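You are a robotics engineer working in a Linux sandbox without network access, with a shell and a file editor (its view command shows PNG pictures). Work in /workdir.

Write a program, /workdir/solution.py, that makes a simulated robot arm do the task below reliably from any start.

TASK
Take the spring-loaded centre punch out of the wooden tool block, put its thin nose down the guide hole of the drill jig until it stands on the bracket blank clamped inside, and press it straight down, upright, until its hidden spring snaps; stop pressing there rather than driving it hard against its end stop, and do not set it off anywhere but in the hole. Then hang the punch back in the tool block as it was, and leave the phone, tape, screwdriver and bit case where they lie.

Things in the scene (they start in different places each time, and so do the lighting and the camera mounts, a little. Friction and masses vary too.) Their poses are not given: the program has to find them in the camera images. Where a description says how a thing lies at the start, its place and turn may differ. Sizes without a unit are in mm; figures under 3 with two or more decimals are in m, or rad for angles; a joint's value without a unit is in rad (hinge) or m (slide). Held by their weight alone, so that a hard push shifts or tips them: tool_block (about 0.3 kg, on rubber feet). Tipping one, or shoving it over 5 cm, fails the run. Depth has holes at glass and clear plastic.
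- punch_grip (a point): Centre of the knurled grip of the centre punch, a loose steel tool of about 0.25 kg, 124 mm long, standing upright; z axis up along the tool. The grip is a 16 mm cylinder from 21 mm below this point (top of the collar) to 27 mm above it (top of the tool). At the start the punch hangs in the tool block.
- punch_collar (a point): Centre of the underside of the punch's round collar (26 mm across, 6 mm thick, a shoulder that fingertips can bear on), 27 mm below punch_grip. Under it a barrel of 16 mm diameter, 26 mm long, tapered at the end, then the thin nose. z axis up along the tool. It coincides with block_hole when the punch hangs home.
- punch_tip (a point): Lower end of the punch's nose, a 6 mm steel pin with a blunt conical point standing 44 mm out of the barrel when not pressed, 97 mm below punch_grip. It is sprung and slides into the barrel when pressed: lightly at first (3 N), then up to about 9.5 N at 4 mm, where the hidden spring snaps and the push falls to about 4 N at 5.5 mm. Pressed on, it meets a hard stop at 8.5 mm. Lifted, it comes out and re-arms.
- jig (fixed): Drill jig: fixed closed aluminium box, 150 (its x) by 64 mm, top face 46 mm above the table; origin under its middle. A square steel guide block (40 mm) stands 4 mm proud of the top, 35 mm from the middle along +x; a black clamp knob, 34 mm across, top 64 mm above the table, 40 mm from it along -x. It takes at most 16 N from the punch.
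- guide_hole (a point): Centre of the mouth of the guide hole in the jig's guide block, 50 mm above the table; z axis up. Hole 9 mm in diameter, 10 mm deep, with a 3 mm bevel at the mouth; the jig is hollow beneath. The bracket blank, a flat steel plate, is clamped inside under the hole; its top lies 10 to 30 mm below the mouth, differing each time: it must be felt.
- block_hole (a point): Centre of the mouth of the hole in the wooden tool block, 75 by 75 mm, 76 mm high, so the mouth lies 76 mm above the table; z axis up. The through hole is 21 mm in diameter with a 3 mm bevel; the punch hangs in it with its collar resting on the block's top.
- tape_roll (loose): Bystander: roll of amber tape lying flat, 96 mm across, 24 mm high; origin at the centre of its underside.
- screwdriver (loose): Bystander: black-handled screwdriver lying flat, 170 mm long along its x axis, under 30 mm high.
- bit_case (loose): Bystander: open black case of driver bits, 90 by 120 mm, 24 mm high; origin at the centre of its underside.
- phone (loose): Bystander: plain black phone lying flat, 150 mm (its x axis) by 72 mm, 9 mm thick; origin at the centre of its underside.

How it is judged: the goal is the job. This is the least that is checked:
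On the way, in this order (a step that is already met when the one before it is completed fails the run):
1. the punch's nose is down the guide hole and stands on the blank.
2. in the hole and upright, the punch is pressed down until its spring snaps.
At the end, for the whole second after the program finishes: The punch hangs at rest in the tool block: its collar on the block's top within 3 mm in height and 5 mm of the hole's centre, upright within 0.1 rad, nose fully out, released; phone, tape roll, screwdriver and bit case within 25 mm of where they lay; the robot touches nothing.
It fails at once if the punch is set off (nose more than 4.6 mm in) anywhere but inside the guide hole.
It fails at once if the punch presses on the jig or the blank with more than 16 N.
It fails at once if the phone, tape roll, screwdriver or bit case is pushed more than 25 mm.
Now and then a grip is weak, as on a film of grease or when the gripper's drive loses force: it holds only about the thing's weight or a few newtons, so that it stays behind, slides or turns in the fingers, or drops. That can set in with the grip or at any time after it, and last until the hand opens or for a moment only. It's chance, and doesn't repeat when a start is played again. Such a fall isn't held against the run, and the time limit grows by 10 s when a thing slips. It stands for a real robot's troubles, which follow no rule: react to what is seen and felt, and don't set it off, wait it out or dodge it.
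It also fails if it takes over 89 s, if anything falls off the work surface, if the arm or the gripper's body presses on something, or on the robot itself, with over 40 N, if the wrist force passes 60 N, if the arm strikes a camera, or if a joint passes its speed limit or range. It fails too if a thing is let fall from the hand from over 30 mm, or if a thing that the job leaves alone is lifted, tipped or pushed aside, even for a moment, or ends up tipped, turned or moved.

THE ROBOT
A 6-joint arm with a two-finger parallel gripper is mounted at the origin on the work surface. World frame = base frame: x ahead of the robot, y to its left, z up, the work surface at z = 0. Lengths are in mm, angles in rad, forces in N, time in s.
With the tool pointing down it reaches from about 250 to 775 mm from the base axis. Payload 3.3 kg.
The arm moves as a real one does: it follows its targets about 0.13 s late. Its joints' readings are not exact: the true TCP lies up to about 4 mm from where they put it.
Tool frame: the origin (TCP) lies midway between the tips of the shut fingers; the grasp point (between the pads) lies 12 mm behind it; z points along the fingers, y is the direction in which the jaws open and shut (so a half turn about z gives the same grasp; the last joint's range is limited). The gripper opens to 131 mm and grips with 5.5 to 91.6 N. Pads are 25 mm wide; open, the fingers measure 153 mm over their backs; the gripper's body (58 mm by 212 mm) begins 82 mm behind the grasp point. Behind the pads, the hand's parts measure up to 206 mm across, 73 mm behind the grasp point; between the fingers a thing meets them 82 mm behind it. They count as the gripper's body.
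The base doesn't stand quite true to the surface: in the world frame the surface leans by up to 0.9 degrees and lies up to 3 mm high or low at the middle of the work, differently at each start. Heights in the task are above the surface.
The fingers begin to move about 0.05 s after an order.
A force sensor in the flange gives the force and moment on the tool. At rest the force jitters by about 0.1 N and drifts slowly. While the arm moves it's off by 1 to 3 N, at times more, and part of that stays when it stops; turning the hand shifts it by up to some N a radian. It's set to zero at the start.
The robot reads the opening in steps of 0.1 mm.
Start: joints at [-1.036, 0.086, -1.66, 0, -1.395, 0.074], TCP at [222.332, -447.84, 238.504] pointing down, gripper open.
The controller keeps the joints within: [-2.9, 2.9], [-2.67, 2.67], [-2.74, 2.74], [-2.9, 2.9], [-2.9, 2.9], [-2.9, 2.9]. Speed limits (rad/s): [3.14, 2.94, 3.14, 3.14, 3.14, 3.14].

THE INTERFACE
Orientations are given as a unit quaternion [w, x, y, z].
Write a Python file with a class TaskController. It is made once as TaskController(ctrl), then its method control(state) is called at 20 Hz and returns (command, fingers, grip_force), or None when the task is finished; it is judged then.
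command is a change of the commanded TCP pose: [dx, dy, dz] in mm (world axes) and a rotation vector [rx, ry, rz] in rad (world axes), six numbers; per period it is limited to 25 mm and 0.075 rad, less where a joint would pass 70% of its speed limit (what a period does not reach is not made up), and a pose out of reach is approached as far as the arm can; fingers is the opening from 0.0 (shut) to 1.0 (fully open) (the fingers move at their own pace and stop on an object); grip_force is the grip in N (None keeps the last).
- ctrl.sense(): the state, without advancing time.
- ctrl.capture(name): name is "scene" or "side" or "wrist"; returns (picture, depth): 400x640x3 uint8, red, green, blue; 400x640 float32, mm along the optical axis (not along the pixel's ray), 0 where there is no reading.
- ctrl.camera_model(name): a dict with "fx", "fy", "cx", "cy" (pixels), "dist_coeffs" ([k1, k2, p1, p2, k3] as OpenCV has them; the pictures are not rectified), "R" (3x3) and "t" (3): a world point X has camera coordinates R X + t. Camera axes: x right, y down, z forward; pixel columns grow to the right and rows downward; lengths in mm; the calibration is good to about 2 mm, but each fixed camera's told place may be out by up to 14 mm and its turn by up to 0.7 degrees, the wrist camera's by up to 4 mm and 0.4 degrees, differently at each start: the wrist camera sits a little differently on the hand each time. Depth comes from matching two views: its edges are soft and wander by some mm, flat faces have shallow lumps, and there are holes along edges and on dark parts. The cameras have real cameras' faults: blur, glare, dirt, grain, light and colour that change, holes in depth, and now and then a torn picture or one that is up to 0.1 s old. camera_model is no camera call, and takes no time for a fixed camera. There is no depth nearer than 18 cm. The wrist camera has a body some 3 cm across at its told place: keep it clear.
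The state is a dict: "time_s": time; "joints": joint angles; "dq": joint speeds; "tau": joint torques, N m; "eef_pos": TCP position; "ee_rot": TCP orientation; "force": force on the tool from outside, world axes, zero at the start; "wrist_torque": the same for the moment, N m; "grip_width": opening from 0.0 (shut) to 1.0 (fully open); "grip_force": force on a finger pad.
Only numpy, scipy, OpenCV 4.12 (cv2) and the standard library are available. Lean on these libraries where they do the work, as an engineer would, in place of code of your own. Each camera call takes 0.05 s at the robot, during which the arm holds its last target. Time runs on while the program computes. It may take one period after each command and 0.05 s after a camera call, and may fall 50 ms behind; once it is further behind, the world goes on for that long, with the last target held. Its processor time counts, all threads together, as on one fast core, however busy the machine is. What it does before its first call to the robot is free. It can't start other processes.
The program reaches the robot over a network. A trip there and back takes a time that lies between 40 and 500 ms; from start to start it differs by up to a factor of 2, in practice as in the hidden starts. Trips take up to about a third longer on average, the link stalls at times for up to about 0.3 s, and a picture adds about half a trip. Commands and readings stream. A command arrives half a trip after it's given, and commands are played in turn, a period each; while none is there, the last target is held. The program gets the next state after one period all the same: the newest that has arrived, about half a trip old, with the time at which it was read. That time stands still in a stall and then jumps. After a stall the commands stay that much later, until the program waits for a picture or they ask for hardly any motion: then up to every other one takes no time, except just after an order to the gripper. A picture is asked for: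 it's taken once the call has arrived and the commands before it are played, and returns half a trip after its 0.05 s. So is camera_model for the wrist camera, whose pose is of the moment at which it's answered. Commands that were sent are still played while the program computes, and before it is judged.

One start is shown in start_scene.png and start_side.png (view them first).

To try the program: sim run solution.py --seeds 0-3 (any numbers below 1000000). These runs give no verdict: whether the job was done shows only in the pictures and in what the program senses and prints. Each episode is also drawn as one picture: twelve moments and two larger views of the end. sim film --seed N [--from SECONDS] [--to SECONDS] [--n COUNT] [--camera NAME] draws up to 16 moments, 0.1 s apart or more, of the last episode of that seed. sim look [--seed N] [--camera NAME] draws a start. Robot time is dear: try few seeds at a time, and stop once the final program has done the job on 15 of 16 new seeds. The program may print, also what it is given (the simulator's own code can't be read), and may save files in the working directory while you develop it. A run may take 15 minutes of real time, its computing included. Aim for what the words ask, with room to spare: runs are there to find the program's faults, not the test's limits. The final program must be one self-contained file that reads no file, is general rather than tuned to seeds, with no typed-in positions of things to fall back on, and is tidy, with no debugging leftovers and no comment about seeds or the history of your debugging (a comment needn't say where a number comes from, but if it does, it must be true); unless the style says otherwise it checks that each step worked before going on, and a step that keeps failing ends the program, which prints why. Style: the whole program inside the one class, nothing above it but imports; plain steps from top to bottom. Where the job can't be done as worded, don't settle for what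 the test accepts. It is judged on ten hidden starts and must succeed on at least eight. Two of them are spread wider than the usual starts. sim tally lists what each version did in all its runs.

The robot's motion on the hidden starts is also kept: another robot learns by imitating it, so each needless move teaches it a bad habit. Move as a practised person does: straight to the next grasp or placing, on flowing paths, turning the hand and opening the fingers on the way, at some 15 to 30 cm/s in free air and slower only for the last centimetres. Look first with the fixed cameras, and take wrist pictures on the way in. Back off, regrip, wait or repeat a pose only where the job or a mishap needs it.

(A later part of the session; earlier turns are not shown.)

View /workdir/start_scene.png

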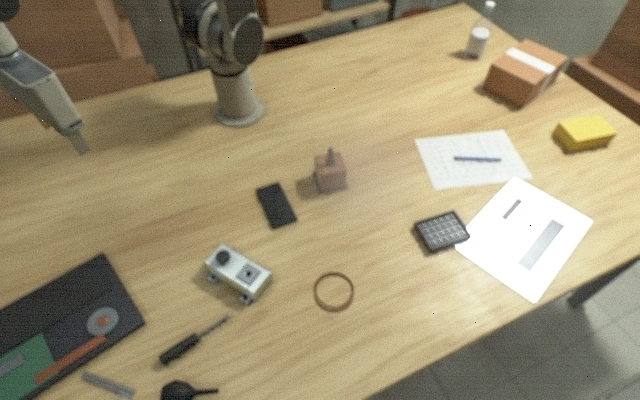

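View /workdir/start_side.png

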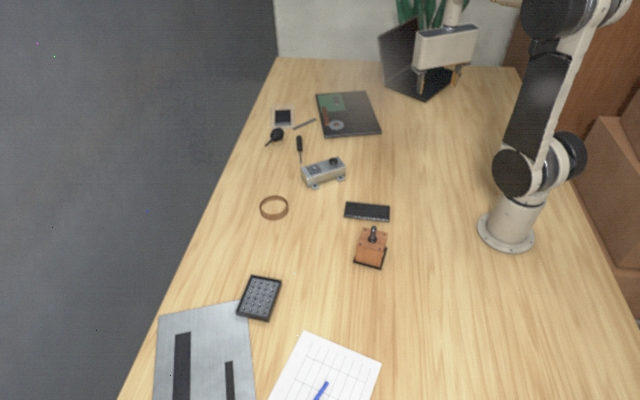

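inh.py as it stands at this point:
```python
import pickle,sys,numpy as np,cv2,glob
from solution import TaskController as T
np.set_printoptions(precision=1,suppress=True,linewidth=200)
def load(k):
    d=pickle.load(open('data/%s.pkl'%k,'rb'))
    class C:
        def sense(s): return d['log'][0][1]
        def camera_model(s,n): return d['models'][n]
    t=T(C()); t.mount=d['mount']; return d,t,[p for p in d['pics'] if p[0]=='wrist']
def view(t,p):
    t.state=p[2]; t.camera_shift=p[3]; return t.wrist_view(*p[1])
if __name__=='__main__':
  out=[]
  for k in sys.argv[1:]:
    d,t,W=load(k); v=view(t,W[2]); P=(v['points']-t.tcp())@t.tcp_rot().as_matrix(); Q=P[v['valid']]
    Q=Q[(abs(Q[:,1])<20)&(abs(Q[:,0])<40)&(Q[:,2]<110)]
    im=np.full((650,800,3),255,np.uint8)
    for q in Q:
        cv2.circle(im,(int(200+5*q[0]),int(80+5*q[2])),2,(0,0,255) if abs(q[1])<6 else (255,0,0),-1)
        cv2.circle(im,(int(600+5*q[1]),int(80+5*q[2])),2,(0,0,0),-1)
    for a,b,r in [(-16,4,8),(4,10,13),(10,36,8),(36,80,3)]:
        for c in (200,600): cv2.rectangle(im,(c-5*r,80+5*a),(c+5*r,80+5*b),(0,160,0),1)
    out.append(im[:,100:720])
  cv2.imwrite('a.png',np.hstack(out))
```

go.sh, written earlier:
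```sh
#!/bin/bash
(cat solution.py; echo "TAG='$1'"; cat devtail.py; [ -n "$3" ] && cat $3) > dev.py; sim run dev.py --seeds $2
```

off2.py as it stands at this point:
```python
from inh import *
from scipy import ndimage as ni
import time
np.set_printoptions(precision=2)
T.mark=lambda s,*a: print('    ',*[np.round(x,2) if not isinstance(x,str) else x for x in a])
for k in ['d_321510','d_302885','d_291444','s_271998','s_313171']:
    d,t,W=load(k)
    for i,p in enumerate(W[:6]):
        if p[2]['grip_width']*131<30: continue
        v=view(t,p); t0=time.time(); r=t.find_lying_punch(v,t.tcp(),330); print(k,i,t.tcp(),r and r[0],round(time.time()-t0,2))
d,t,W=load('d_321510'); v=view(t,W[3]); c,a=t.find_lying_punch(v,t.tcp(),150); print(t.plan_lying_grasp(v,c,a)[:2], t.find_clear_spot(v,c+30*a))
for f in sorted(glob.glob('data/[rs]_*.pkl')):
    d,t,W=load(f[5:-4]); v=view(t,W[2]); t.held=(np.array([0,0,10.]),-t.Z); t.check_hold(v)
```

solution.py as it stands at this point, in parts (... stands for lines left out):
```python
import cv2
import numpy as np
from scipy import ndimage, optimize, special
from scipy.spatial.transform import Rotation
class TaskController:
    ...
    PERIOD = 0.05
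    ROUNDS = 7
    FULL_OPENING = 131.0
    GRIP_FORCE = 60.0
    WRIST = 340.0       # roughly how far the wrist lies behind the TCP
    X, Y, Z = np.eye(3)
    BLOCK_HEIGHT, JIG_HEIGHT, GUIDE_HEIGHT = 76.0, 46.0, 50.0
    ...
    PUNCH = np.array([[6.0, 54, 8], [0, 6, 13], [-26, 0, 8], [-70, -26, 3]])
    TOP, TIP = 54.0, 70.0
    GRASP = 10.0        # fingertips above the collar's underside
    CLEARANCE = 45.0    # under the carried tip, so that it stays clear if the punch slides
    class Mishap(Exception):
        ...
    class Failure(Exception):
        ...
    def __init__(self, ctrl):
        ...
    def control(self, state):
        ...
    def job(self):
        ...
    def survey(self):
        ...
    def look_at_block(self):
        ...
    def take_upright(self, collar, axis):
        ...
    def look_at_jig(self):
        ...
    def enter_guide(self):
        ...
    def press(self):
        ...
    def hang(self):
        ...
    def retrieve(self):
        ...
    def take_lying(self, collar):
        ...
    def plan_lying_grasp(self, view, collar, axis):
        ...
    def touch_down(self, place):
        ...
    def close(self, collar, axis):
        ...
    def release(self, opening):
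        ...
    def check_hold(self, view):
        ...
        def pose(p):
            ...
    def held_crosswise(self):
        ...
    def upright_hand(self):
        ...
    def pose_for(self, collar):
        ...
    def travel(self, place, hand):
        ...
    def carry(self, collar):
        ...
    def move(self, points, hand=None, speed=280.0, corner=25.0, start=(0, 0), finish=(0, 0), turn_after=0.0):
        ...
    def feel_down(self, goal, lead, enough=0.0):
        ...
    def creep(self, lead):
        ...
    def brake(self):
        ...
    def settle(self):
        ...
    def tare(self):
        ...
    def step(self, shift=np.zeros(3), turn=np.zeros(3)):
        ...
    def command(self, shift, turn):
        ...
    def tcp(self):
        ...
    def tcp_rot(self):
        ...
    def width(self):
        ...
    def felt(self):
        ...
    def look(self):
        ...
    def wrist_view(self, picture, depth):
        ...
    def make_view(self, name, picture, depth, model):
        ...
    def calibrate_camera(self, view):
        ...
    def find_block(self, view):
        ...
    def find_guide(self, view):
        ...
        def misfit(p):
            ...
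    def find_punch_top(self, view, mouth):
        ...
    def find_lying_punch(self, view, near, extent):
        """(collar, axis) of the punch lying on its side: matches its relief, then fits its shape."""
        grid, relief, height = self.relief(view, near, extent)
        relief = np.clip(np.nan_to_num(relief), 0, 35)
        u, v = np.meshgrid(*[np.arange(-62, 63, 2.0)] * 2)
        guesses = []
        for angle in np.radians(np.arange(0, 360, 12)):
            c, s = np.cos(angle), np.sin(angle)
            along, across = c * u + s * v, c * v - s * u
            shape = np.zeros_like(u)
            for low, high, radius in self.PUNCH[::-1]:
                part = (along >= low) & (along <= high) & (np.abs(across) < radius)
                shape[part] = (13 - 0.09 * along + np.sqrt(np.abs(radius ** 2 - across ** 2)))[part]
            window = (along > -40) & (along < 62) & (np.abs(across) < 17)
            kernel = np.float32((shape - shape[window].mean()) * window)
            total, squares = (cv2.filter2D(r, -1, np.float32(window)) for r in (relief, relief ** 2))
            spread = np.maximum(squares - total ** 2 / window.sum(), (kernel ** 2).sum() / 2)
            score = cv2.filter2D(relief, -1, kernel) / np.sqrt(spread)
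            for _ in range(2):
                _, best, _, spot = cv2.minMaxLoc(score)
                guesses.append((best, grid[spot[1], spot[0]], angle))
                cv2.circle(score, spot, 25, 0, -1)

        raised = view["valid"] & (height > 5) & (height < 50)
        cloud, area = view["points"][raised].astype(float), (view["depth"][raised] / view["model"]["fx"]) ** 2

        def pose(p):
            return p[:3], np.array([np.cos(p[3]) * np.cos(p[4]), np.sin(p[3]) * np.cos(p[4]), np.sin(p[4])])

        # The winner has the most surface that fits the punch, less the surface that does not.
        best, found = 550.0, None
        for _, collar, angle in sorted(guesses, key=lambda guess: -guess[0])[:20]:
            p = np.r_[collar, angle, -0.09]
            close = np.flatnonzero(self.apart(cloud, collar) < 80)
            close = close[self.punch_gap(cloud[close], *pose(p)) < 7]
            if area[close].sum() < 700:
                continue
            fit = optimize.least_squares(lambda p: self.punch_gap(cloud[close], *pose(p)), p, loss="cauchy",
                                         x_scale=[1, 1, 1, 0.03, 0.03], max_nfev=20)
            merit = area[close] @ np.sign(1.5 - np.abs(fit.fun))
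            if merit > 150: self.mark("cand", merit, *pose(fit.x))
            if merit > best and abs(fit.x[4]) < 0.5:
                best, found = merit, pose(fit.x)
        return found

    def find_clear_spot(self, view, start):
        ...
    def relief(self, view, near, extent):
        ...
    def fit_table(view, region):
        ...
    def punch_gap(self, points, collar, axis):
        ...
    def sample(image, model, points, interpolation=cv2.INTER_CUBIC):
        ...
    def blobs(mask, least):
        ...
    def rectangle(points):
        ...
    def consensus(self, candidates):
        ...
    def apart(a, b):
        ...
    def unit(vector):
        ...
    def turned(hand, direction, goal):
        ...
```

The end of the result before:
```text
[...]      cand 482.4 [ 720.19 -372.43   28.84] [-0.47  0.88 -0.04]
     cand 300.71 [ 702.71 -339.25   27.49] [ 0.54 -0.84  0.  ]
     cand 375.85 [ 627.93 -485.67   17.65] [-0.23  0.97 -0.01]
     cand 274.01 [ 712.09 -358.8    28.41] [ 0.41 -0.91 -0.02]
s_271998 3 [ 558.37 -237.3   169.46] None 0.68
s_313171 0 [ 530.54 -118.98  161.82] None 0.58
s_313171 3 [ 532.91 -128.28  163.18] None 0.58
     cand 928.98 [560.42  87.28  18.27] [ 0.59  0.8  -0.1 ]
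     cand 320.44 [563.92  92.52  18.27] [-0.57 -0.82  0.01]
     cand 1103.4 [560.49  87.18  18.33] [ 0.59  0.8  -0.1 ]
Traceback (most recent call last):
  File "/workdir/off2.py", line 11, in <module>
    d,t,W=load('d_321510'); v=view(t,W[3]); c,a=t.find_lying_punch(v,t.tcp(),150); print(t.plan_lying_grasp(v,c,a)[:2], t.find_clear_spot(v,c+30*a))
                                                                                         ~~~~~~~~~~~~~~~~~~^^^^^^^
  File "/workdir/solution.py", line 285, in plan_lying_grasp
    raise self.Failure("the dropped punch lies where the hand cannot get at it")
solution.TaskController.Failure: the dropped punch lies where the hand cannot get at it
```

```bash
cd /workdir; sed -i 's/best, found = 550.0/best, found = 650.0/' solution.py; cat > off3.py <<'E'
from inh import *
T.mark=lambda s,*a:None
from scipy.spatial.transform import Rotation
d,t,W=load('d_321510'); v=view(t,W[3]); collar,axis=t.find_lying_punch(v,t.tcp(),150)
level = t.unit(axis * [1, 1, 0]); around = v["points"][v["valid"]]
around = around[(t.apart(around, collar) < 280) & (around[:, 2] > collar[2] - 6)]
around = around[t.punch_gap(around, collar, axis) > 5]
print(collar,axis,t.tcp())
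for lean, along in ((0.35, 26), (0, 22), (0, -15)):
    z = -np.cos(lean) * t.Z - np.sin(lean) * level; grasp = collar + along * axis + (12.5 * np.sin(lean) - 8) * t.Z
    y = np.cross(t.Z, level); hand = Rotation.from_matrix(np.c_[np.cross(y, z), y, z]); q=hand.inv().apply(around - grasp); p=abs(q)
    f= (p[:, 0] < 14) & (p[:, 1] < 28 + 0.3 * p[:, 2]); b= (p[:, 0] < 35) & (p[:, 1] < 112) & (p[:, 2] > 78)
    print(lean,along,f.sum(),b.sum()); print(q[f][::12],q[b][::12])
print(t.find_clear_spot(v,collar+30*axis))
T.mark=lambda s,*a: print('    ',*[np.round(x,2) if not isinstance(x,str) else x for x in a])
np.set_printoptions(precision=2)
for f in sorted(glob.glob('data/[rs]_*.pkl')):
    d,t,W=load(f[5:-4]); v=view(t,W[2]); t.held=(np.array([0,0,10.]),-t.Z); t.check_hold(v)
E
python3 off3.py
```

```text
[560.5  87.2  18.3] [ 0.6  0.8 -0.1] [543.2 118.7 132.6]
0.35 26 215 64
[[-13.4   9.8 -48.3]
 [-12.3  13.4 -44.8]
 [-11.8  18.3 -38.2]
 [-10.8  19.1 -44.4]
 [-11.2  20.4 -44.9]
 [-13.4  20.1 -47.1]
 [-10.9  32.2 -24. ]
 [ -9.9  31.7 -29.3]
 [ -7.6  30.8 -36.4]
 [ -6.6  29.3 -43.7]
 [ -7.2  29.5 -46.2]
 [-10.   30.4 -45.6]
 [-12.6  31.3 -45.2]
 [-12.8  32.5 -46. ]
 [-11.7  34.2 -46.7]
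 [-11.4  36.2 -46.3]
 [ -8.1  39.3 -45.9]
 [ -9.4  41.9 -46.5]] [[  23.9    8.  -120.6]
 [  29.5    7.8 -129.1]
 [  22.7   15.7 -114.4]
 [  28.1   19.4 -129.3]
 [  20.3   28.4 -124. ]
 [ -17.3   50.7  -83.3]]
0 22 0 56
[] [[ -22.9    8.  -125.4]
 [ -20.5    7.8 -135.3]
 [ -21.8   15.7 -119.1]
 [ -22.6   20.  -127.8]
 [ -27.5   28.4 -127.3]]
0 -15 26 26
[[   5.3   45.3 -112.4]
 [   2.6   39.3 -130.6]
 [  -2.3   40.3 -132.9]] [[   5.3   45.3 -112.4]
 [   2.6   39.3 -130.6]
 [  -2.3   40.3 -132.9]]
[ -10. -160.    0.]
Traceback (most recent call last):
numpy._core._exceptions._UFuncOutputCastingError: Cannot cast ufunc 'multiply' output from dtype('float64') to dtype('bool') with casting rule 'same_kind'

During handling of the above exception, another exception occurred:

Traceback (most recent call last):
  File "/workdir/off3.py", line 18, in <module>
    d,t,W=load(f[5:-4]); v=view(t,W[2]); t.held=(np.array([0,0,10.]),-t.Z); t.check_hold(v)
                                                                            ~~~~~~~~~~~~^^^
  File "/workdir/solution.py", line 337, in check_hold
    self.mark("hold", collar, axis, tip, len(points), crowd.max(), nose_seen, [f.cost for f in fits])
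    ~~~~~~~~~^^^^^^^^^^^^^^^^^^^^^^^^^^^^^^^^^^^^^^^^^^^^^^^^^^^^^^^^^^^^^^^^^^^^^^^^^^^^^^^^^^^^^^^^
  File "/workdir/off3.py", line 15, in <lambda>
    T.mark=lambda s,*a: print('    ',*[np.round(x,2) if not isinstance(x,str) else x for x in a])
                                       ~~~~~~~~^^^^^
numpy._core._exceptions._UFuncOutputCastingError: Cannot cast ufunc 'multiply' output from dtype('float64') to dtype('bool') with casting rule 'same_kind'
```

```bash
cd /workdir; python3 - <<'E'
s=open('solution.py').read()
a="(around[:, 2] > collar[2] - 6)]"
assert a in s
s=s.replace(a,"(np.abs(around[:, 2] - collar[2] - 34) < 40)]")
s=s.replace('crowd.max(), nose_seen,','crowd.max(), int(nose_seen),')
open('solution.py','w').write(s)
E
sed -i 's/^print(collar,axis,t.tcp())/print(t.plan_lying_grasp(v,collar,axis)[:2])/; s/; print(q\[f\].*//' off3.py; python3 off3.py; ./go.sh d 16 i1.py | grep -v cand | cut -c1-170; (cat inj.py; echo "MODES=['jig']") > i1.py; ./go.sh d 19-20 i1.py | grep -v cand| cut -c1-170;  (cat inj.py; echo "MODES=['stay']") > i1.py; ./go.sh d 21 i1.py | grep -v cand| cut -c1-170
```

```text
(0, array([573.4, 104.9,   8.1]))
0.35 26 215 64
0 22 0 56
0 -15 26 26
[ -10. -160.    0.]
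     hold [ 0.1   0.   10.75] [-0. -0. -1.] [ 0.35  0.   80.74] 169 52 1 [21.42 53.3  21.42 21.42]
     hold [ 0.44  0.   10.49] [-0. -0. -1.] [ 0.72  0.   80.49] 157 54 1 [20.56 49.31 20.56 22.81]
     hold [-0.32  0.   10.52] [ 0.01 -0.   -1.  ] [-0.96  0.   80.51] 122 29 1 [18.35 29.24 18.35 18.35]
     hold [-0.22  0.   10.29] [-0. -0. -1.] [-0.15  0.   80.29] 140 48 1 [18.74 31.91 18.74 20.39]
     hold [-0.69  0.    9.83] [-0. -0. -1.] [-0.67  0.   79.83] 144 58 1 [13.6  31.45 13.6  18.55]
     hold [-0.64  0.    9.65] [ 0. -0. -1.] [-0.77  0.   79.65] 142 47 1 [18.92 20.49 18.92 20.49]
     hold [ 1.31  0.   10.21] [-0.01 -0.   -1.  ] [ 1.79  0.   80.2 ] 103 19 1 [11.41 11.41 11.41 19.04]
seed 16: ran (64.43 s, 1.0 s of it while the program computed)
  peaks (forces smoothed over 0.04 s; joint_speed as a share of its limit): {'wrist_N': 7.93, 'joint_speed': 0.51}
  printed:
    MODE mid
    2.89 cal -1.0 0.233
    2.89 block [460.42 -83.06] [76.01 74.25]
    2.89 top [ 1.59 -0.46 54.69] 163
    4.29 held [-0.15  0.   10.06] [ 0. -0. -1.]
    Mishap at 6.0 s: the punch slipped out of the fingers
    9.28 lying 0 [558.93  89.88  18.28] [ 0.52  0.85 -0.09] [570.43 108.53   8.22]
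    15.18 held [-21.64   0.   -10.97] [ 1.   -0.    0.09]
    22.03 lying 0.7 [551.76 -73.22  19.39] [ 0.52  0.84 -0.11] [565.37 -51.24  16.64]
    29.20 held [-21.94  -0.    14.12] [ 0.83 -0.   -0.56]
    39.75 blocked 14.909 [0.59 0.22 2.12]
    39.80 blocked 14.639 [0.39 0.15 3.6 ]
    39.85 blocked 14.374 [0.52 0.1  5.48]
    39.90 blocked 14.1 [ 0.65 -0.33  7.5 ]
    39.90 blocked 14.1 [ 0.65 -0.33  7.5 ]
    39.90 blocked 14.1 [ 0.65 -0.33  7.5 ]
    40.15 blocked 12.163 [ 0.19 -0.42  1.81]
    40.20 blocked 12.151 [ 0.43 -0.44  2.  ]
    40.25 blocked 12.085 [ 0.45 -0.57  1.98]
    40.30 blocked 11.934 [ 0.41 -0.34  1.98]
    40.35 blocked 11.687 [ 0.24 -1.1   2.06]
    40.40 blocked 11.333 [ 0.37 -1.26  2.4 ]
    40.45 blocked 10.968 [ 0.71 -1.36  2.34]
    40.50 blocked 10.653 [ 0.4  -1.58  2.13]
    40.55 blocked 10.399 [ 0.27 -1.24  2.19]
    40.95 blocked 9.494 [ 0.13 -0.43  2.01]
    41.05 blocked 8.28 [-0.79 -0.33  1.98]
    41.10 blocked 7.862 [-0.8  -0.57  2.46]
    41.15 blocked 7.557 [-0.9  -0.79  1.92]
    41.20 blocked 7.276 [-1.25 -0.68  1.82]
    44.40 hang 1.66 [ 0.71 -0.25  2.39]
    48.67 block [460.05 -84.35] [75.05 74.93]
    48.67 top [ 1.98  3.05 54.74] 156
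    50.12 held [-0.4  -0.   10.22] [-0.  0. -1.]
    52.62 hold [ 0.32  0.   10.27] [ 0. -0. -1.] [ 0.14  0.   80.27] 152 53 1 [21.83 35.37 21.83 21.83]
    52.62 guide [616.16 159.99   2.96  49.93] 1001 0.945
    56.08 press 11.133 7.801 16.788 21.198
    59.38 hold [ 0.96  0.   10.94] [-0.04 -0.   -1.  ] [ 3.76  0.   80.89] 161 50 1 [27.39 41.33 27.39 27.39]
    61.58 hang 1.629 [-0.56  0.04  3.64]
    63.03 block [458.99 -83.83] [74.82 74.25]
    63.03 top [ 1.5   0.85 54.88] 168
    Done: the punch snapped in the guide hole and hangs in the block.
    key d_321510
seed 16 drawn, picture: /workdir/pics/film_27_16.png
1 run
seed 19: ran (23.77 s, 0.1 s of it while the program computed)
  peaks (forces smoothed over 0.04 s; joint_speed as a share of its limit): {'wrist_N': 9.37, 'joint_speed': 0.23}
  printed:
    MODE jig
    2.93 cal -2.4 0.426
    2.93 block [ 601.12 -135.91] [75.39 74.98]
    2.93 top [ 0.23 -1.06 54.51] 177
    4.38 held [-0.08  0.    9.94] [ 0.  0. -1.]
    7.40 hold [-0.68  0.   10.07] [-0.03 -0.   -1.  ] [ 1.1   0.   80.05] 140 52 1 [15.19 33.88 15.19 15.19]
    7.40 guide [532.24 281.96   2.65  50.1 ] 1029 0.858
    10.94 press 10.366 7.064 18.043 22.672
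    Mishap at 12.3 s: the punch slipped out of the fingers
    13.91 top [-12.57  35.99  97.75] 353
    15.67 held [ 0.47  0.   10.18] [ 0.  0. -1.]
    19.03 hold [-2.    0.   10.27] [-0.05 -0.   -1.  ] [ 1.61  0.   80.17] 175 56 1 [29. 29. 29. 29.]
    21.04 hang 1.824 [-1.34  0.24  6.94]
    22.46 block [ 601.75 -135.17] [75.91 74.64]
    22.46 top [-0.07 -2.37 54.67] 177
    Done: the punch snapped in the guide hole and hangs in the block.
    key d_289880
seed 20: ran (24.63 s, 0.15 s of it while the program computed)
  peaks (forces smoothed over 0.04 s; joint_speed as a share of its limit): {'wrist_N': 8.53, 'joint_speed': 0.27}
  printed:
    MODE jig
    2.98 cal -0.4 0.519
    2.98 block [ 554.07 -147.  ] [74.31 74.13]
    2.98 top [ 0.3  -0.53 54.53] 173
    4.43 held [-0.46  0.   10.44] [ 0. -0. -1.]
    7.22 hold [-0.66  0.   10.61] [ 0.02 -0.   -1.  ] [-1.89  0.   80.6 ] 140 49 1 [18.01 54.21 18.01 22.18]
    7.22 guide [482.93 199.74   3.16  50.01] 983 0.84
    11.62 press 10.859 7.811 29.193 33.525
    Mishap at 13.0 s: the punch slipped out of the fingers
    14.47 top [-13.21  30.9   86.97] 297
    16.27 held [ 0.35  0.   10.3 ] [ 0. -0. -1.]
    19.77 hold [-1.42  0.   10.38] [-0.03 -0.   -1.  ] [ 0.33  0.   80.36] 115 19 1 [18.56 23.8  18.56 23.8 ]
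    21.82 hang 2.031 [-0.8   0.35  4.96]
    23.26 block [ 553.62 -146.08] [74.18 74.07]
    23.26 top [-0.21  0.12 54.47] 150
    Done: the punch snapped in the guide hole and hangs in the block.
    key d_337826
seed 19 drawn, picture: /workdir/pics/film_29_19.png
seed 20 drawn, picture: /workdir/pics/film_29_20.png
2 run
seed 21: ran (26.22 s, 0.1 s of it while the program computed)
  peaks (forces smoothed over 0.04 s; joint_speed as a share of its limit): {'wrist_N': 8.51, 'joint_speed': 0.22}
  printed:
    MODE stay
    4.03 cal -0.2 0.663
    4.03 block [569.15 218.37] [74.81 73.58]
    4.03 top [ 0.29 -0.54 53.93] 138
    5.58 held [0.05 0.   9.7 ] [ 0.  0. -1.]
    Mishap at 6.7 s: the punch slipped out of the fingers
    8.24 block [570.18 218.83] [74.67 74.16]
    8.24 top [ 0.15 -1.1  54.44] 167
    9.69 held [0.72 0.   9.88] [-0. -0. -1.]
    12.81 hold [ 1.11  0.   10.03] [-0.01 -0.   -1.  ] [ 1.84  0.   80.03] 144 49 1 [19.18 33.28 19.18 19.17]
    12.81 guide [ 525.14 -163.06    2.67   49.93] 1049 0.885
    17.91 press 11.086 8.81 26.399 30.851
    21.27 hold [ 0.9   0.   10.01] [-0.01 -0.   -1.  ] [ 1.41  0.   80.01] 123 41 1 [11.8  42.84 11.8  11.8 ]
    23.43 hang 1.753 [-0.46  0.2   4.78]
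    24.89 block [569.4  218.28] [74.95 74.8 ]
    24.89 top [ 2.74  1.74 54.31] 152
    Done: the punch snapped in the guide hole and hangs in the block.
    key d_338796
seed 21 drawn, picture: /workdir/pics/film_30_21.png
1 run
```

```bash
cd /workdir; cat > inj2.py <<'E'

_Rec2 = TaskController
class TaskController(_Rec2):
    fired=0
    def take_upright(s,collar,axis):
        if s.fired or MODE=='weak':
            yield from super().take_upright(collar,axis); return
        s.fired=1; a,dz=MODE
        hand=s.turned(s.rot,s.rot.apply(-s.Z),axis)*Rotation.from_rotvec([0,a,0])
        grasp=collar+(22+dz)*axis+12*hand.apply(s.Z)
        yield from s.move([collar+70*axis,grasp],hand,speed=170,corner=12,finish=(12,70))
        yield from s.close(collar,axis)
        yield from s.move([s.pos+90*axis],speed=100)
        s.held=np.array([0,0,10.]),-s.Z
    def command(s,shift,turn):
        c,f,g=super().command(shift,turn)
        if MODE=='weak' and s.held is not None and not s.fired: g=5.5
        if s.marked: s.fired=1
        return c,f,g
E
n=22; for m in "(0.15,3)" "(-0.15,3)" "(0.06,25)" "'weak'"; do (cat inj2.py; echo "MODE=$m") > i1.py; echo $m; ./go.sh d $n i1.py | grep -v -e cand -e drawn -e ' cal ' | cut -c1-170; n=$((n+1)); done
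```

```bash
cd /workdir; (cat inj.py; echo "MODES=['back']") > i1.py; ./go.sh d 26-27 i1.py | grep -v -e cand -e blocked| cut -c1-170;  (cat inj.py; echo "MODES=['nearjig']") > i1.py; ./go.sh d 28-29 i1.py | grep -v -e cand -e blocked| cut -c1-170
```

```text
(0.15,3)
seed 22: ran (34.62 s, 0.16 s of it while the program computed)
  peaks (forces smoothed over 0.04 s; joint_speed as a share of its limit): {'wrist_N': 8.18, 'joint_speed': 0.18}
  printed:
    2.90 block [ 605.24 -173.27] [75.   73.79]
    2.90 top [ 0.09 -0.49 54.76] 160
    4.51 held [-3.47 -0.   12.  ] [ 0.15  0.   -0.99]
    8.33 hold [-2.25  0.   13.38] [ 0.09 -0.   -1.  ] [-8.46  0.   83.1 ] 89 32 0 [15.56 11.   11.   15.61]
    8.33 guide [467.65 179.52   0.17  49.72] 1016 0.923
    9.88 blocked 6.202 [-0.22 -0.11  2.4 ]
    9.93 blocked 5.831 [-0.44  0.03  3.02]
    9.98 blocked 5.407 [-0.46 -0.24  3.43]
    10.03 blocked 4.938 [-0.6  -0.46  3.39]
    10.08 blocked 4.55 [-0.13  0.03  3.02]
    10.13 blocked 4.33 [-0.14  0.16  3.5 ]
    10.18 blocked 4.233 [-0.46  0.13  3.69]
    10.23 blocked 4.138 [-0.14  0.04  3.44]
    10.28 blocked 4.07 [-0.15 -0.04  3.62]
    10.33 blocked 4.007 [-0.31 -0.16  4.09]
    10.38 blocked 3.983 [ 0.27 -0.19  3.67]
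    10.43 blocked 3.971 [0.16 0.23 3.82]
    10.48 blocked 3.981 [0.23 0.09 3.79]
    10.53 blocked 3.956 [-0.04 -0.31  4.01]
    10.58 blocked 3.936 [0.59 0.12 4.2 ]
    10.63 blocked 3.928 [0.44 0.53 4.13]
    10.68 blocked 3.912 [0.4  0.36 4.07]
    10.73 blocked 3.932 [ 0.4  -0.04  4.4 ]
    10.78 blocked 3.921 [0.4  0.29 4.11]
    10.83 blocked 3.907 [0.46 0.43 4.3 ]
    10.88 blocked 3.909 [0.43 0.41 4.31]
    10.93 blocked 3.921 [ 0.46 -0.11  4.29]
    10.98 blocked 3.912 [0.41 0.16 4.39]
    11.03 blocked 3.91 [0.54 0.45 4.06]
    11.08 blocked 3.916 [0.51 0.35 4.35]
    11.13 blocked 3.912 [0.43 0.33 4.15]
    Mishap at 11.2 s: the nose does not go down the guide hole
    13.85 hold [-2.43  0.   13.71] [ 0.08 -0.   -1.  ] [-8.15  0.   83.48] 77 28 0 [9.4 9.4 9.4 9.4]
    15.95 hang 1.228 [-0.91 -0.05  4.47]
    17.61 block [ 604.87 -172.68] [74.86 73.32]
    17.61 top [ 1.3  -0.21 54.54] 165
    19.01 held [ 0.11  0.   10.79] [ 0. -0. -1.]
    22.22 hold [ 0.12  0.   11.25] [ 0. -0. -1.] [-0.05  0.   81.25] 156 50 1 [23.06 42.6  23.06 23.32]
    22.22 guide [467.63 180.11   0.15  49.8 ] 1015 0.912
    26.52 press 11.085 8.326 24.216 28.576
    29.62 hold [-0.21  0.   11.45] [ 0. -0. -1.] [-0.23  0.   81.45] 160 53 1 [20.  56.2 20.  20. ]
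    31.62 hang 1.342 [-0.4   0.14  6.66]
    33.23 block [ 604.31 -172.77] [74.48 74.24]
    33.23 top [ 2.34 -1.15 54.06] 162
    Done: the punch snapped in the guide hole and hangs in the block.
    key d_273078
1 run
(-0.15,3)
seed 23: ran (20.99 s, 0.05 s of it while the program computed)
  peaks (forces smoothed over 0.04 s; joint_speed as a share of its limit): {'wrist_N': 8.01, 'joint_speed': 0.23}
  printed:
    3.57 block [492.51 151.81] [74.87 74.21]
    3.57 top [ 0.82 -0.94 54.41] 176
    5.02 held [ 3.94  0.   12.56] [-0.15  0.   -0.99]
    8.54 hold [ 4.78  0.   12.49] [-0.14 -0.   -0.99] [14.26  0.   81.84] 240 64 1 [28.07 86.25 28.07 28.07]
    8.54 guide [ 649.93 -202.09    2.68   49.74] 952 0.867
    12.99 press 10.496 7.389 21.415 26.257
    16.18 hold [ 5.22  0.   12.52] [-0.14 -0.   -0.99] [15.31  0.   81.79] 231 65 1 [79.38 46.62 23.93 23.93]
    18.18 hang 1.931 [-0.47 -0.95  6.6 ]
    19.67 block [492.   152.02] [74.91 73.51]
    19.67 top [ 0.45  1.12 54.67] 174
    Done: the punch snapped in the guide hole and hangs in the block.
    key d_253671
1 run
(0.06,25)
seed 24: ran (48.33 s, 0.06 s of it while the program computed)
  peaks (forces smoothed over 0.04 s; joint_speed as a share of its limit): {'wrist_N': 9.32, 'joint_speed': 0.19}
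  printed:
    2.68 block [ 476.78 -151.09] [74.47 74.34]
    2.68 top [-0.04 -1.94 54.16] 156
    4.10 held [-3.31  0.   35.02] [ 0.06  0.   -1.  ]
    7.09 hold [-3.11  0.   34.37] [ 0.07 -0.   -1.  ] [ -7.83   0.   104.2 ] 83 24 0 [27.52 24.09 19.03 19.03]
    7.09 guide [517.34 111.47   1.56  49.87] 869 0.924
    8.49 blocked 6.001 [ 0.1  -0.19  3.34]
    8.53 blocked 5.682 [ 0.07 -0.52  3.3 ]
    8.58 blocked 5.331 [ 0.14 -0.51  3.61]
    8.64 blocked 4.853 [ 0.4  -0.39  3.72]
    8.69 blocked 4.52 [ 0.36 -0.26  3.62]
    8.74 blocked 4.333 [ 0.29 -0.52  3.44]
    8.79 blocked 4.274 [ 0.55 -0.83  3.79]
    8.83 blocked 4.235 [ 0.65 -0.61  3.73]
    8.89 blocked 4.233 [ 0.57 -0.55  3.93]
    8.94 blocked 4.185 [ 0.79 -0.51  3.77]
    8.99 blocked 4.12 [ 0.64 -0.54  4.01]
    9.04 blocked 3.987 [ 0.57 -0.44  4.21]
    9.09 blocked 3.832 [ 0.49 -0.18  4.94]
    9.14 blocked 3.623 [ 0.46 -0.37  5.37]
    9.19 blocked 3.439 [ 1.06 -0.24  6.8 ]
    9.24 blocked 3.294 [ 0.86 -0.15  7.33]
    9.28 blocked 3.2 [ 1.05 -0.18  7.62]
    9.33 blocked 3.067 [1.3  0.04 8.74]
    9.39 blocked 2.966 [ 0.46 -0.12  9.08]
    9.44 blocked 2.928 [ 0.46 -0.29  8.91]
    9.49 blocked 2.91 [-0.01 -0.28  9.22]
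    9.53 blocked 2.905 [ 0.09 -0.37  8.76]
    9.59 blocked 2.854 [-0.23 -0.74  8.88]
    9.64 blocked 2.789 [-0.07 -0.81  9.07]
    9.69 blocked 2.776 [-0.34 -0.67  9.1 ]
    9.73 blocked 2.74 [-0.35 -0.42  9.08]
    Mishap at 9.8 s: the nose does not go down the guide hole
    11.93 hold [-1.82  0.   34.47] [ 0.05 -0.   -1.  ] [ -5.48   0.   104.37] 92 25 0 [23.35 25.09 23.35 23.35]
    13.88 hang 2.6 [ 0.24 -0.48  2.1 ]
    15.32 block [ 475.35 -150.69] [74.51 73.68]
    15.32 top [ 1.3  -1.56 55.01] 164
    16.77 held [ 0.15  0.   10.47] [ 0. -0. -1.]
    19.22 hold [ 1.46  0.   10.64] [-0.03 -0.   -1.  ] [ 3.25  0.   80.61] 114 38 1 [31.98 40.7  31.98 32.  ]
    19.22 guide [517.34 110.82   3.1   49.83] 991 0.884
    20.76 blocked 5.968 [-0.26  0.16  2.9 ]
    20.82 blocked 5.511 [-0.35 -0.09  2.87]
    20.87 blocked 5.056 [-0.95 -0.22  3.26]
    20.92 blocked 4.597 [-0.52 -0.25  3.  ]
    20.97 blocked 4.261 [-0.51 -0.34  3.58]
    21.01 blocked 4.101 [-0.38 -0.07  3.19]
    21.07 blocked 3.962 [-0.46  0.21  3.69]
    21.11 blocked 3.896 [-0.68  0.01  3.51]
    21.12 blocked 3.873 [-0.23  0.21  3.5 ]
    21.12 blocked 3.873 [-0.23  0.21  3.5 ]
    21.12 blocked 3.873 [-0.23  0.21  3.5 ]
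    21.12 blocked 3.873 [-0.23  0.21  3.5 ]
    21.36 blocked 3.773 [ 0.13 -0.02  3.86]
    21.42 blocked 3.768 [-0.01  0.19  3.74]
    21.46 blocked 3.72 [0.38 0.46 3.84]
    21.52 blocked 3.642 [0.63 0.2  4.28]
    21.56 blocked 3.601 [0.23 0.44 4.33]
    21.61 blocked 3.493 [ 0.01 -0.12  3.79]
    21.66 blocked 3.412 [ 0.14 -0.31  3.65]
    21.72 blocked 3.417 [-0.27 -0.43  3.92]
    21.77 blocked 3.415 [-0.15 -0.51  3.95]
    21.82 blocked 3.43 [-0.   -0.67  3.57]
    21.87 blocked 3.407 [-0.41 -0.56  3.86]
    21.91 blocked 3.391 [-0.02 -0.57  3.78]
    21.97 blocked 3.397 [-0.35 -0.53  4.09]
    22.02 blocked 3.398 [-0.01 -0.57  3.69]
    Mishap at 22.1 s: the nose does not go down the guide hole
    24.51 hold [ 2.21  0.   10.49] [-0.05 -0.   -1.  ] [ 5.52  0.   80.41] 111 42 1 [27.64 34.5  27.64 27.64]
    26.72 hang 1.549 [-0.25  0.25  2.92]
    28.16 block [ 477.85 -149.55] [74.24 73.67]
    28.16 top [ 0.8  -0.25 54.5 ] 158
    29.61 held [-0.55 -0.   10.29] [ 0. -0. -1.]
    32.05 hold [ 0.12  0.   17.82] [-0.01 -0.   -1.  ] [ 0.77  0.   87.81] 96 23 1 [32.95 33.6  26.97 26.97]
    32.05 guide [517.37 111.08   1.58  49.82] 955 0.891
    33.54 blocked 6.038 [0.54 0.11 3.69]
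    33.60 blocked 5.575 [ 0.25 -0.2   3.62]
    33.65 blocked 5.13 [ 0.31 -0.27  3.36]
    33.69 blocked 4.75 [-0.08 -0.54  3.58]
    33.75 blocked 4.307 [ 0.24 -0.41  4.07]
    33.80 blocked 4.116 [ 0.22 -0.14  3.51]
    33.85 blocked 4.024 [-0.09  0.13  4.1 ]
    33.89 blocked 4.003 [ 0.2  -0.11  4.39]
    33.95 blocked 4.006 [-0.29 -0.08  4.11]
    33.99 blocked 3.981 [-0.04 -0.15  3.94]
    34.05 blocked 3.992 [-0.25 -0.14  4.  ]
    34.10 blocked 3.981 [-0.27 -0.34  3.84]
    34.14 blocked 3.962 [-0.09 -0.2   3.88]
    34.20 blocked 3.99 [-0.24 -0.4   4.09]
    34.24 blocked 3.983 [-0.28 -0.14  4.09]
    34.29 blocked 4.0 [-0.04 -0.08  4.29]
    34.34 blocked 3.974 [-0.19 -0.69  4.24]
    34.40 blocked 3.968 [-0.07 -0.57  4.18]
    34.45 blocked 3.977 [-0.07 -0.6   4.25]
    34.50 blocked 3.966 [ 0.2  -0.64  4.1 ]
    34.55 blocked 3.926 [ 0.27 -0.73  4.33]
    34.60 blocked 3.838 [ 0.02 -0.34  4.81]
    34.64 blocked 3.82 [ 0.08 -0.27  4.62]
    34.70 blocked 3.807 [-0.05 -0.05  4.71]
    34.75 blocked 3.822 [-0.1   0.38  4.91]
    34.80 blocked 3.789 [0.02 0.44 4.79]
    Mishap at 34.9 s: the nose does not go down the guide hole
    37.04 hold [ 0.38  0.   17.79] [-0.02 -0.   -1.  ] [ 2.06  0.   87.77] 96 28 1 [24.38 35.87 24.38 24.38]
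    38.49 hang 5.068 [-1.86 -1.26  1.91]
    39.88 block [ 479.32 -148.28] [74.74 74.23]
    39.88 top [ 0.96  0.86 56.42] 163
    41.33 held [ 0.04 -0.   10.29] [ 0. -0. -1.]
    43.82 hold [ 0.29  0.   10.74] [-0.04 -0.   -1.  ] [ 2.77  0.   80.7 ] 97 35 1 [25.61 30.82 25.61 25.61]
    43.82 guide [517.7  110.84   3.12  49.79] 994 0.887
    45.62 blocked 5.458 [-0.52 -0.81  3.  ]
    45.67 blocked 5.156 [-0.25 -0.89  3.17]
    45.73 blocked 4.772 [-0.6  -0.91  3.45]
    45.77 blocked 4.266 [-0.62 -0.17  3.23]
    45.82 blocked 3.844 [-0.24 -0.11  3.24]
    45.87 blocked 3.528 [-0.27  0.    3.97]
    45.92 blocked 3.35 [-0.4   0.17  4.8 ]
    45.98 blocked 3.265 [-0.08  0.24  5.35]
    46.02 blocked 3.221 [-0.34  0.41  5.17]
    46.08 blocked 3.195 [-0.24  0.37  5.29]
    46.12 blocked 3.147 [-0.13  0.73  5.61]
    46.17 blocked 3.136 [0.3  0.62 5.47]
    46.23 blocked 3.1 [0.24 0.91 5.34]
    46.27 blocked 3.106 [0.33 0.52 5.71]
    46.32 blocked 3.107 [0.48 0.76 5.92]
    46.38 blocked 3.112 [-0.03  0.7   5.89]
    46.42 blocked 3.08 [0.22 0.64 5.64]
    46.47 blocked 3.099 [0.32 0.99 5.9 ]
    46.52 blocked 3.077 [0.35 0.73 5.7 ]
    46.57 blocked 3.087 [0.1  0.87 5.95]
    46.62 blocked 3.019 [0.64 0.45 6.59]
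    46.67 blocked 2.838 [0.92 0.72 7.99]
    46.73 blocked 2.632 [1.13 1.07 8.63]
    46.77 blocked 2.491 [0.86 0.95 8.96]
    46.82 blocked 2.299 [1.53 0.81 9.53]
    46.88 blocked 2.104 [1.13 0.54 9.2 ]
    Mishap at 46.9 s: the nose does not go down the guide hole
    Stopped: the mishaps above kept coming back
    key d_296630
1 run
'weak'
seed 25: ran (18.68 s, 0.05 s of it while the program computed)
  peaks (forces smoothed over 0.04 s; joint_speed as a share of its limit): {'wrist_N': 8.04, 'joint_speed': 0.21}
  printed:
    3.22 block [537.78  37.65] [75.27 74.18]
    3.22 top [ 0.6  -1.48 54.38] 164
    4.66 held [-0.12  0.   10.04] [ 0. -0. -1.]
    7.08 hold [-0.1   0.    9.82] [-0. -0. -1.] [ 0.18  0.   79.82] 89 12 1 [11.52 13.32 11.75 14.63]
    7.08 guide [ 465.44 -246.07    1.37   49.85] 1046 0.822
    11.13 press 10.384 7.595 13.906 18.638
    13.95 hold [-0.29  0.    9.97] [ 0. -0. -1.] [-0.3   0.   79.97] 145 58 1 [17.02 17.02 17.02 17.02]
    16.00 hang 1.859 [-1.06  0.25  5.36]
    17.37 block [537.68  38.11] [75.08 74.09]
    17.37 top [ 2.21  0.1  54.82] 167
    Done: the punch snapped in the guide hole and hangs in the block.
    key d_252193
1 run
```

```text
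seed 26: ran (49.0 s, 0.74 s of it while the program computed)
  peaks (forces smoothed over 0.04 s; joint_speed as a share of its limit): {'wrist_N': 8.43, 'joint_speed': 0.44}
  printed:
    MODE back
    4.39 cal -1.2 0.49
    4.39 block [620.39 289.15] [73.98 73.61]
    4.39 top [ 0.08 -1.24 54.15] 162
    5.84 held [-0.29  0.   10.  ] [ 0. -0. -1.]
    9.12 hold [-0.03  0.    9.94] [ 0.01 -0.   -1.  ] [-0.49  0.   79.94] 164 60 1 [17.53 32.48 17.53 17.53]
    9.12 guide [ 493.3  -183.03    1.81   49.55] 1029 0.816
    12.71 press 10.732 6.974 19.997 24.873
    Mishap at 14.5 s: the punch slipped out of the fingers
    17.30 lying 0.7 [558.77 -26.74  14.8 ] [ 0.51  0.86 -0.1 ] [571.89  -4.43  12.33]
    23.79 held [-21.65  -0.    14.3 ] [ 0.82 -0.   -0.57]
    35.08 hang 14.741 [-0.73 -1.32  9.84]
    39.38 block [616.94 284.75] [74.08 73.79]
    39.38 top [ 3.98  7.02 67.06] 112
    40.54 top [-1.24  5.29 79.51] 152
    42.20 held [-0.35  0.    9.63] [ 0. -0. -1.]
    43.57 hold [ 1.94  0.   10.42] [-0.07 -0.   -1.  ] [ 6.99  0.   80.24] 186 62 1 [29.68 55.81 29.68 29.68]
    45.91 hang 2.07 [0.2  0.21 3.67]
    47.63 block [617.38 284.43] [74.14 73.94]
    47.63 top [ 1.44  3.2  54.08] 160
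    Done: the punch snapped in the guide hole and hangs in the block.
    key d_287422
seed 27: ran (40.42 s, 0.75 s of it while the program computed)
  peaks (forces smoothed over 0.04 s; joint_speed as a share of its limit): {'wrist_N': 8.49, 'joint_speed': 0.45}
  printed:
    MODE back
    2.97 cal 1.9 0.613
    2.97 block [ 645.43 -282.78] [74.87 73.39]
    2.97 top [ 1.06 -1.36 54.24] 154
    4.53 held [-0.08  0.    9.63] [-0.  0. -1.]
    7.76 hold [ 0.19  0.   10.49] [ 0.01 -0.   -1.  ] [-0.28  0.   80.49] 154 52 1 [18.26 33.84 18.26 18.71]
    7.76 guide [618.86 165.27   2.91  49.73] 1053 0.866
    11.71 press 10.691 7.625 12.903 17.585
    Mishap at 13.4 s: the punch slipped out of the fingers
    16.83 lying 0.7 [605.65  -5.06  15.85] [-0.33 -0.94 -0.1 ] [597.15 -29.47  13.17]
    21.67 held [-22.21  -0.    13.95] [ 0.83 -0.   -0.56]
    34.72 hang 2.404 [0.96 0.49 4.58]
    39.08 block [ 645.02 -282.43] [74.21 73.25]
    39.08 top [ 0.98 -1.12 54.12] 153
    Done: the punch snapped in the guide hole and hangs in the block.
    key d_265758
seed 26 drawn, picture: /workdir/pics/film_36_26.png
seed 27 drawn, picture: /workdir/pics/film_36_27.png
2 run
seed 28: ran (23.75 s, 1.58 s of it while the program computed)
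  peaks (forces smoothed over 0.04 s; joint_speed as a share of its limit): {'wrist_N': 13.25, 'joint_speed': 0.24}
  printed:
    MODE nearjig
    3.44 cal -2.4 0.496
    3.44 block [441.01  81.16] [74.78 73.97]
    3.44 top [-0.27 -1.31 54.25] 158
    5.04 held [-0.75  0.    9.97] [ 0.  0. -1.]
    Mishap at 6.4 s: the hand ran into something
    7.80 hold [-1.23  0.   10.06] [ 0.02 -0.   -1.  ] [-2.5   0.   80.05] 145 50 1 [20.43 20.43 20.43 20.43]
    9.80 hang 1.72 [-1.37 -0.35  5.96]
    11.41 block [439.69  80.73] [74.7  74.66]
    11.41 top [ 1.81 -2.82 55.07] 170
    12.86 held [ 0.27  0.   10.24] [-0. -0. -1.]
    Mishap at 15.5 s: the punch slipped out of the fingers
    Stopped: the punch was lost and is nowhere to be seen
    key d_314349
seed 29: ran (50.33 s, 0.81 s of it while the program computed)
  peaks (forces smoothed over 0.04 s; joint_speed as a share of its limit): {'wrist_N': 8.32, 'joint_speed': 0.5}
  printed:
    MODE nearjig
    4.05 cal 0.0 0.657
    4.05 block [503.9  247.21] [75.27 75.17]
    4.05 top [ 0.66 -0.16 54.94] 167
    5.56 held [-0.5   0.    9.66] [ 0.  0. -1.]
    Mishap at 8.8 s: the punch slipped out of the fingers
    11.99 lying 0.5 [ 522.87 -203.77   19.81] [-0.51 -0.85 -0.09] [ 509.59 -226.     15.45]
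    16.55 held [-25.43  -0.     7.62] [ 0.92  0.   -0.4 ]
    28.56 hang 4.755 [-0.36  0.01  1.86]
    33.01 block [501.33 243.28] [75.43 75.17]
    33.01 top [ 1.39  3.72 54.8 ] 150
    34.41 held [-0.36 -0.   10.23] [-0. -0. -1.]
    37.94 hold [ 1.56  0.   10.22] [ 0. -0. -1.] [ 1.4   0.   80.22] 165 51 1 [26.26 40.61 26.26 24.86]
    37.94 guide [ 487.38 -312.36    1.32   50.13] 1012 0.87
    41.44 press 10.924 7.471 13.073 17.769
    45.26 hold [ 1.39  0.   10.24] [ 0.02 -0.   -1.  ] [ 0.07  0.   80.23] 131 31 1 [14.65 14.65 14.65 14.65]
    47.41 hang 2.001 [-0.79 -0.28  4.11]
    48.94 block [501.08 243.67] [75.42 75.21]
    48.94 top [ 0.77  3.1  55.14] 169
    Done: the punch snapped in the guide hole and hangs in the block.
    key d_261231
seed 28 drawn, picture: /workdir/pics/film_38_28.png
seed 29 drawn, picture: /workdir/pics/film_38_29.png
2 run
```

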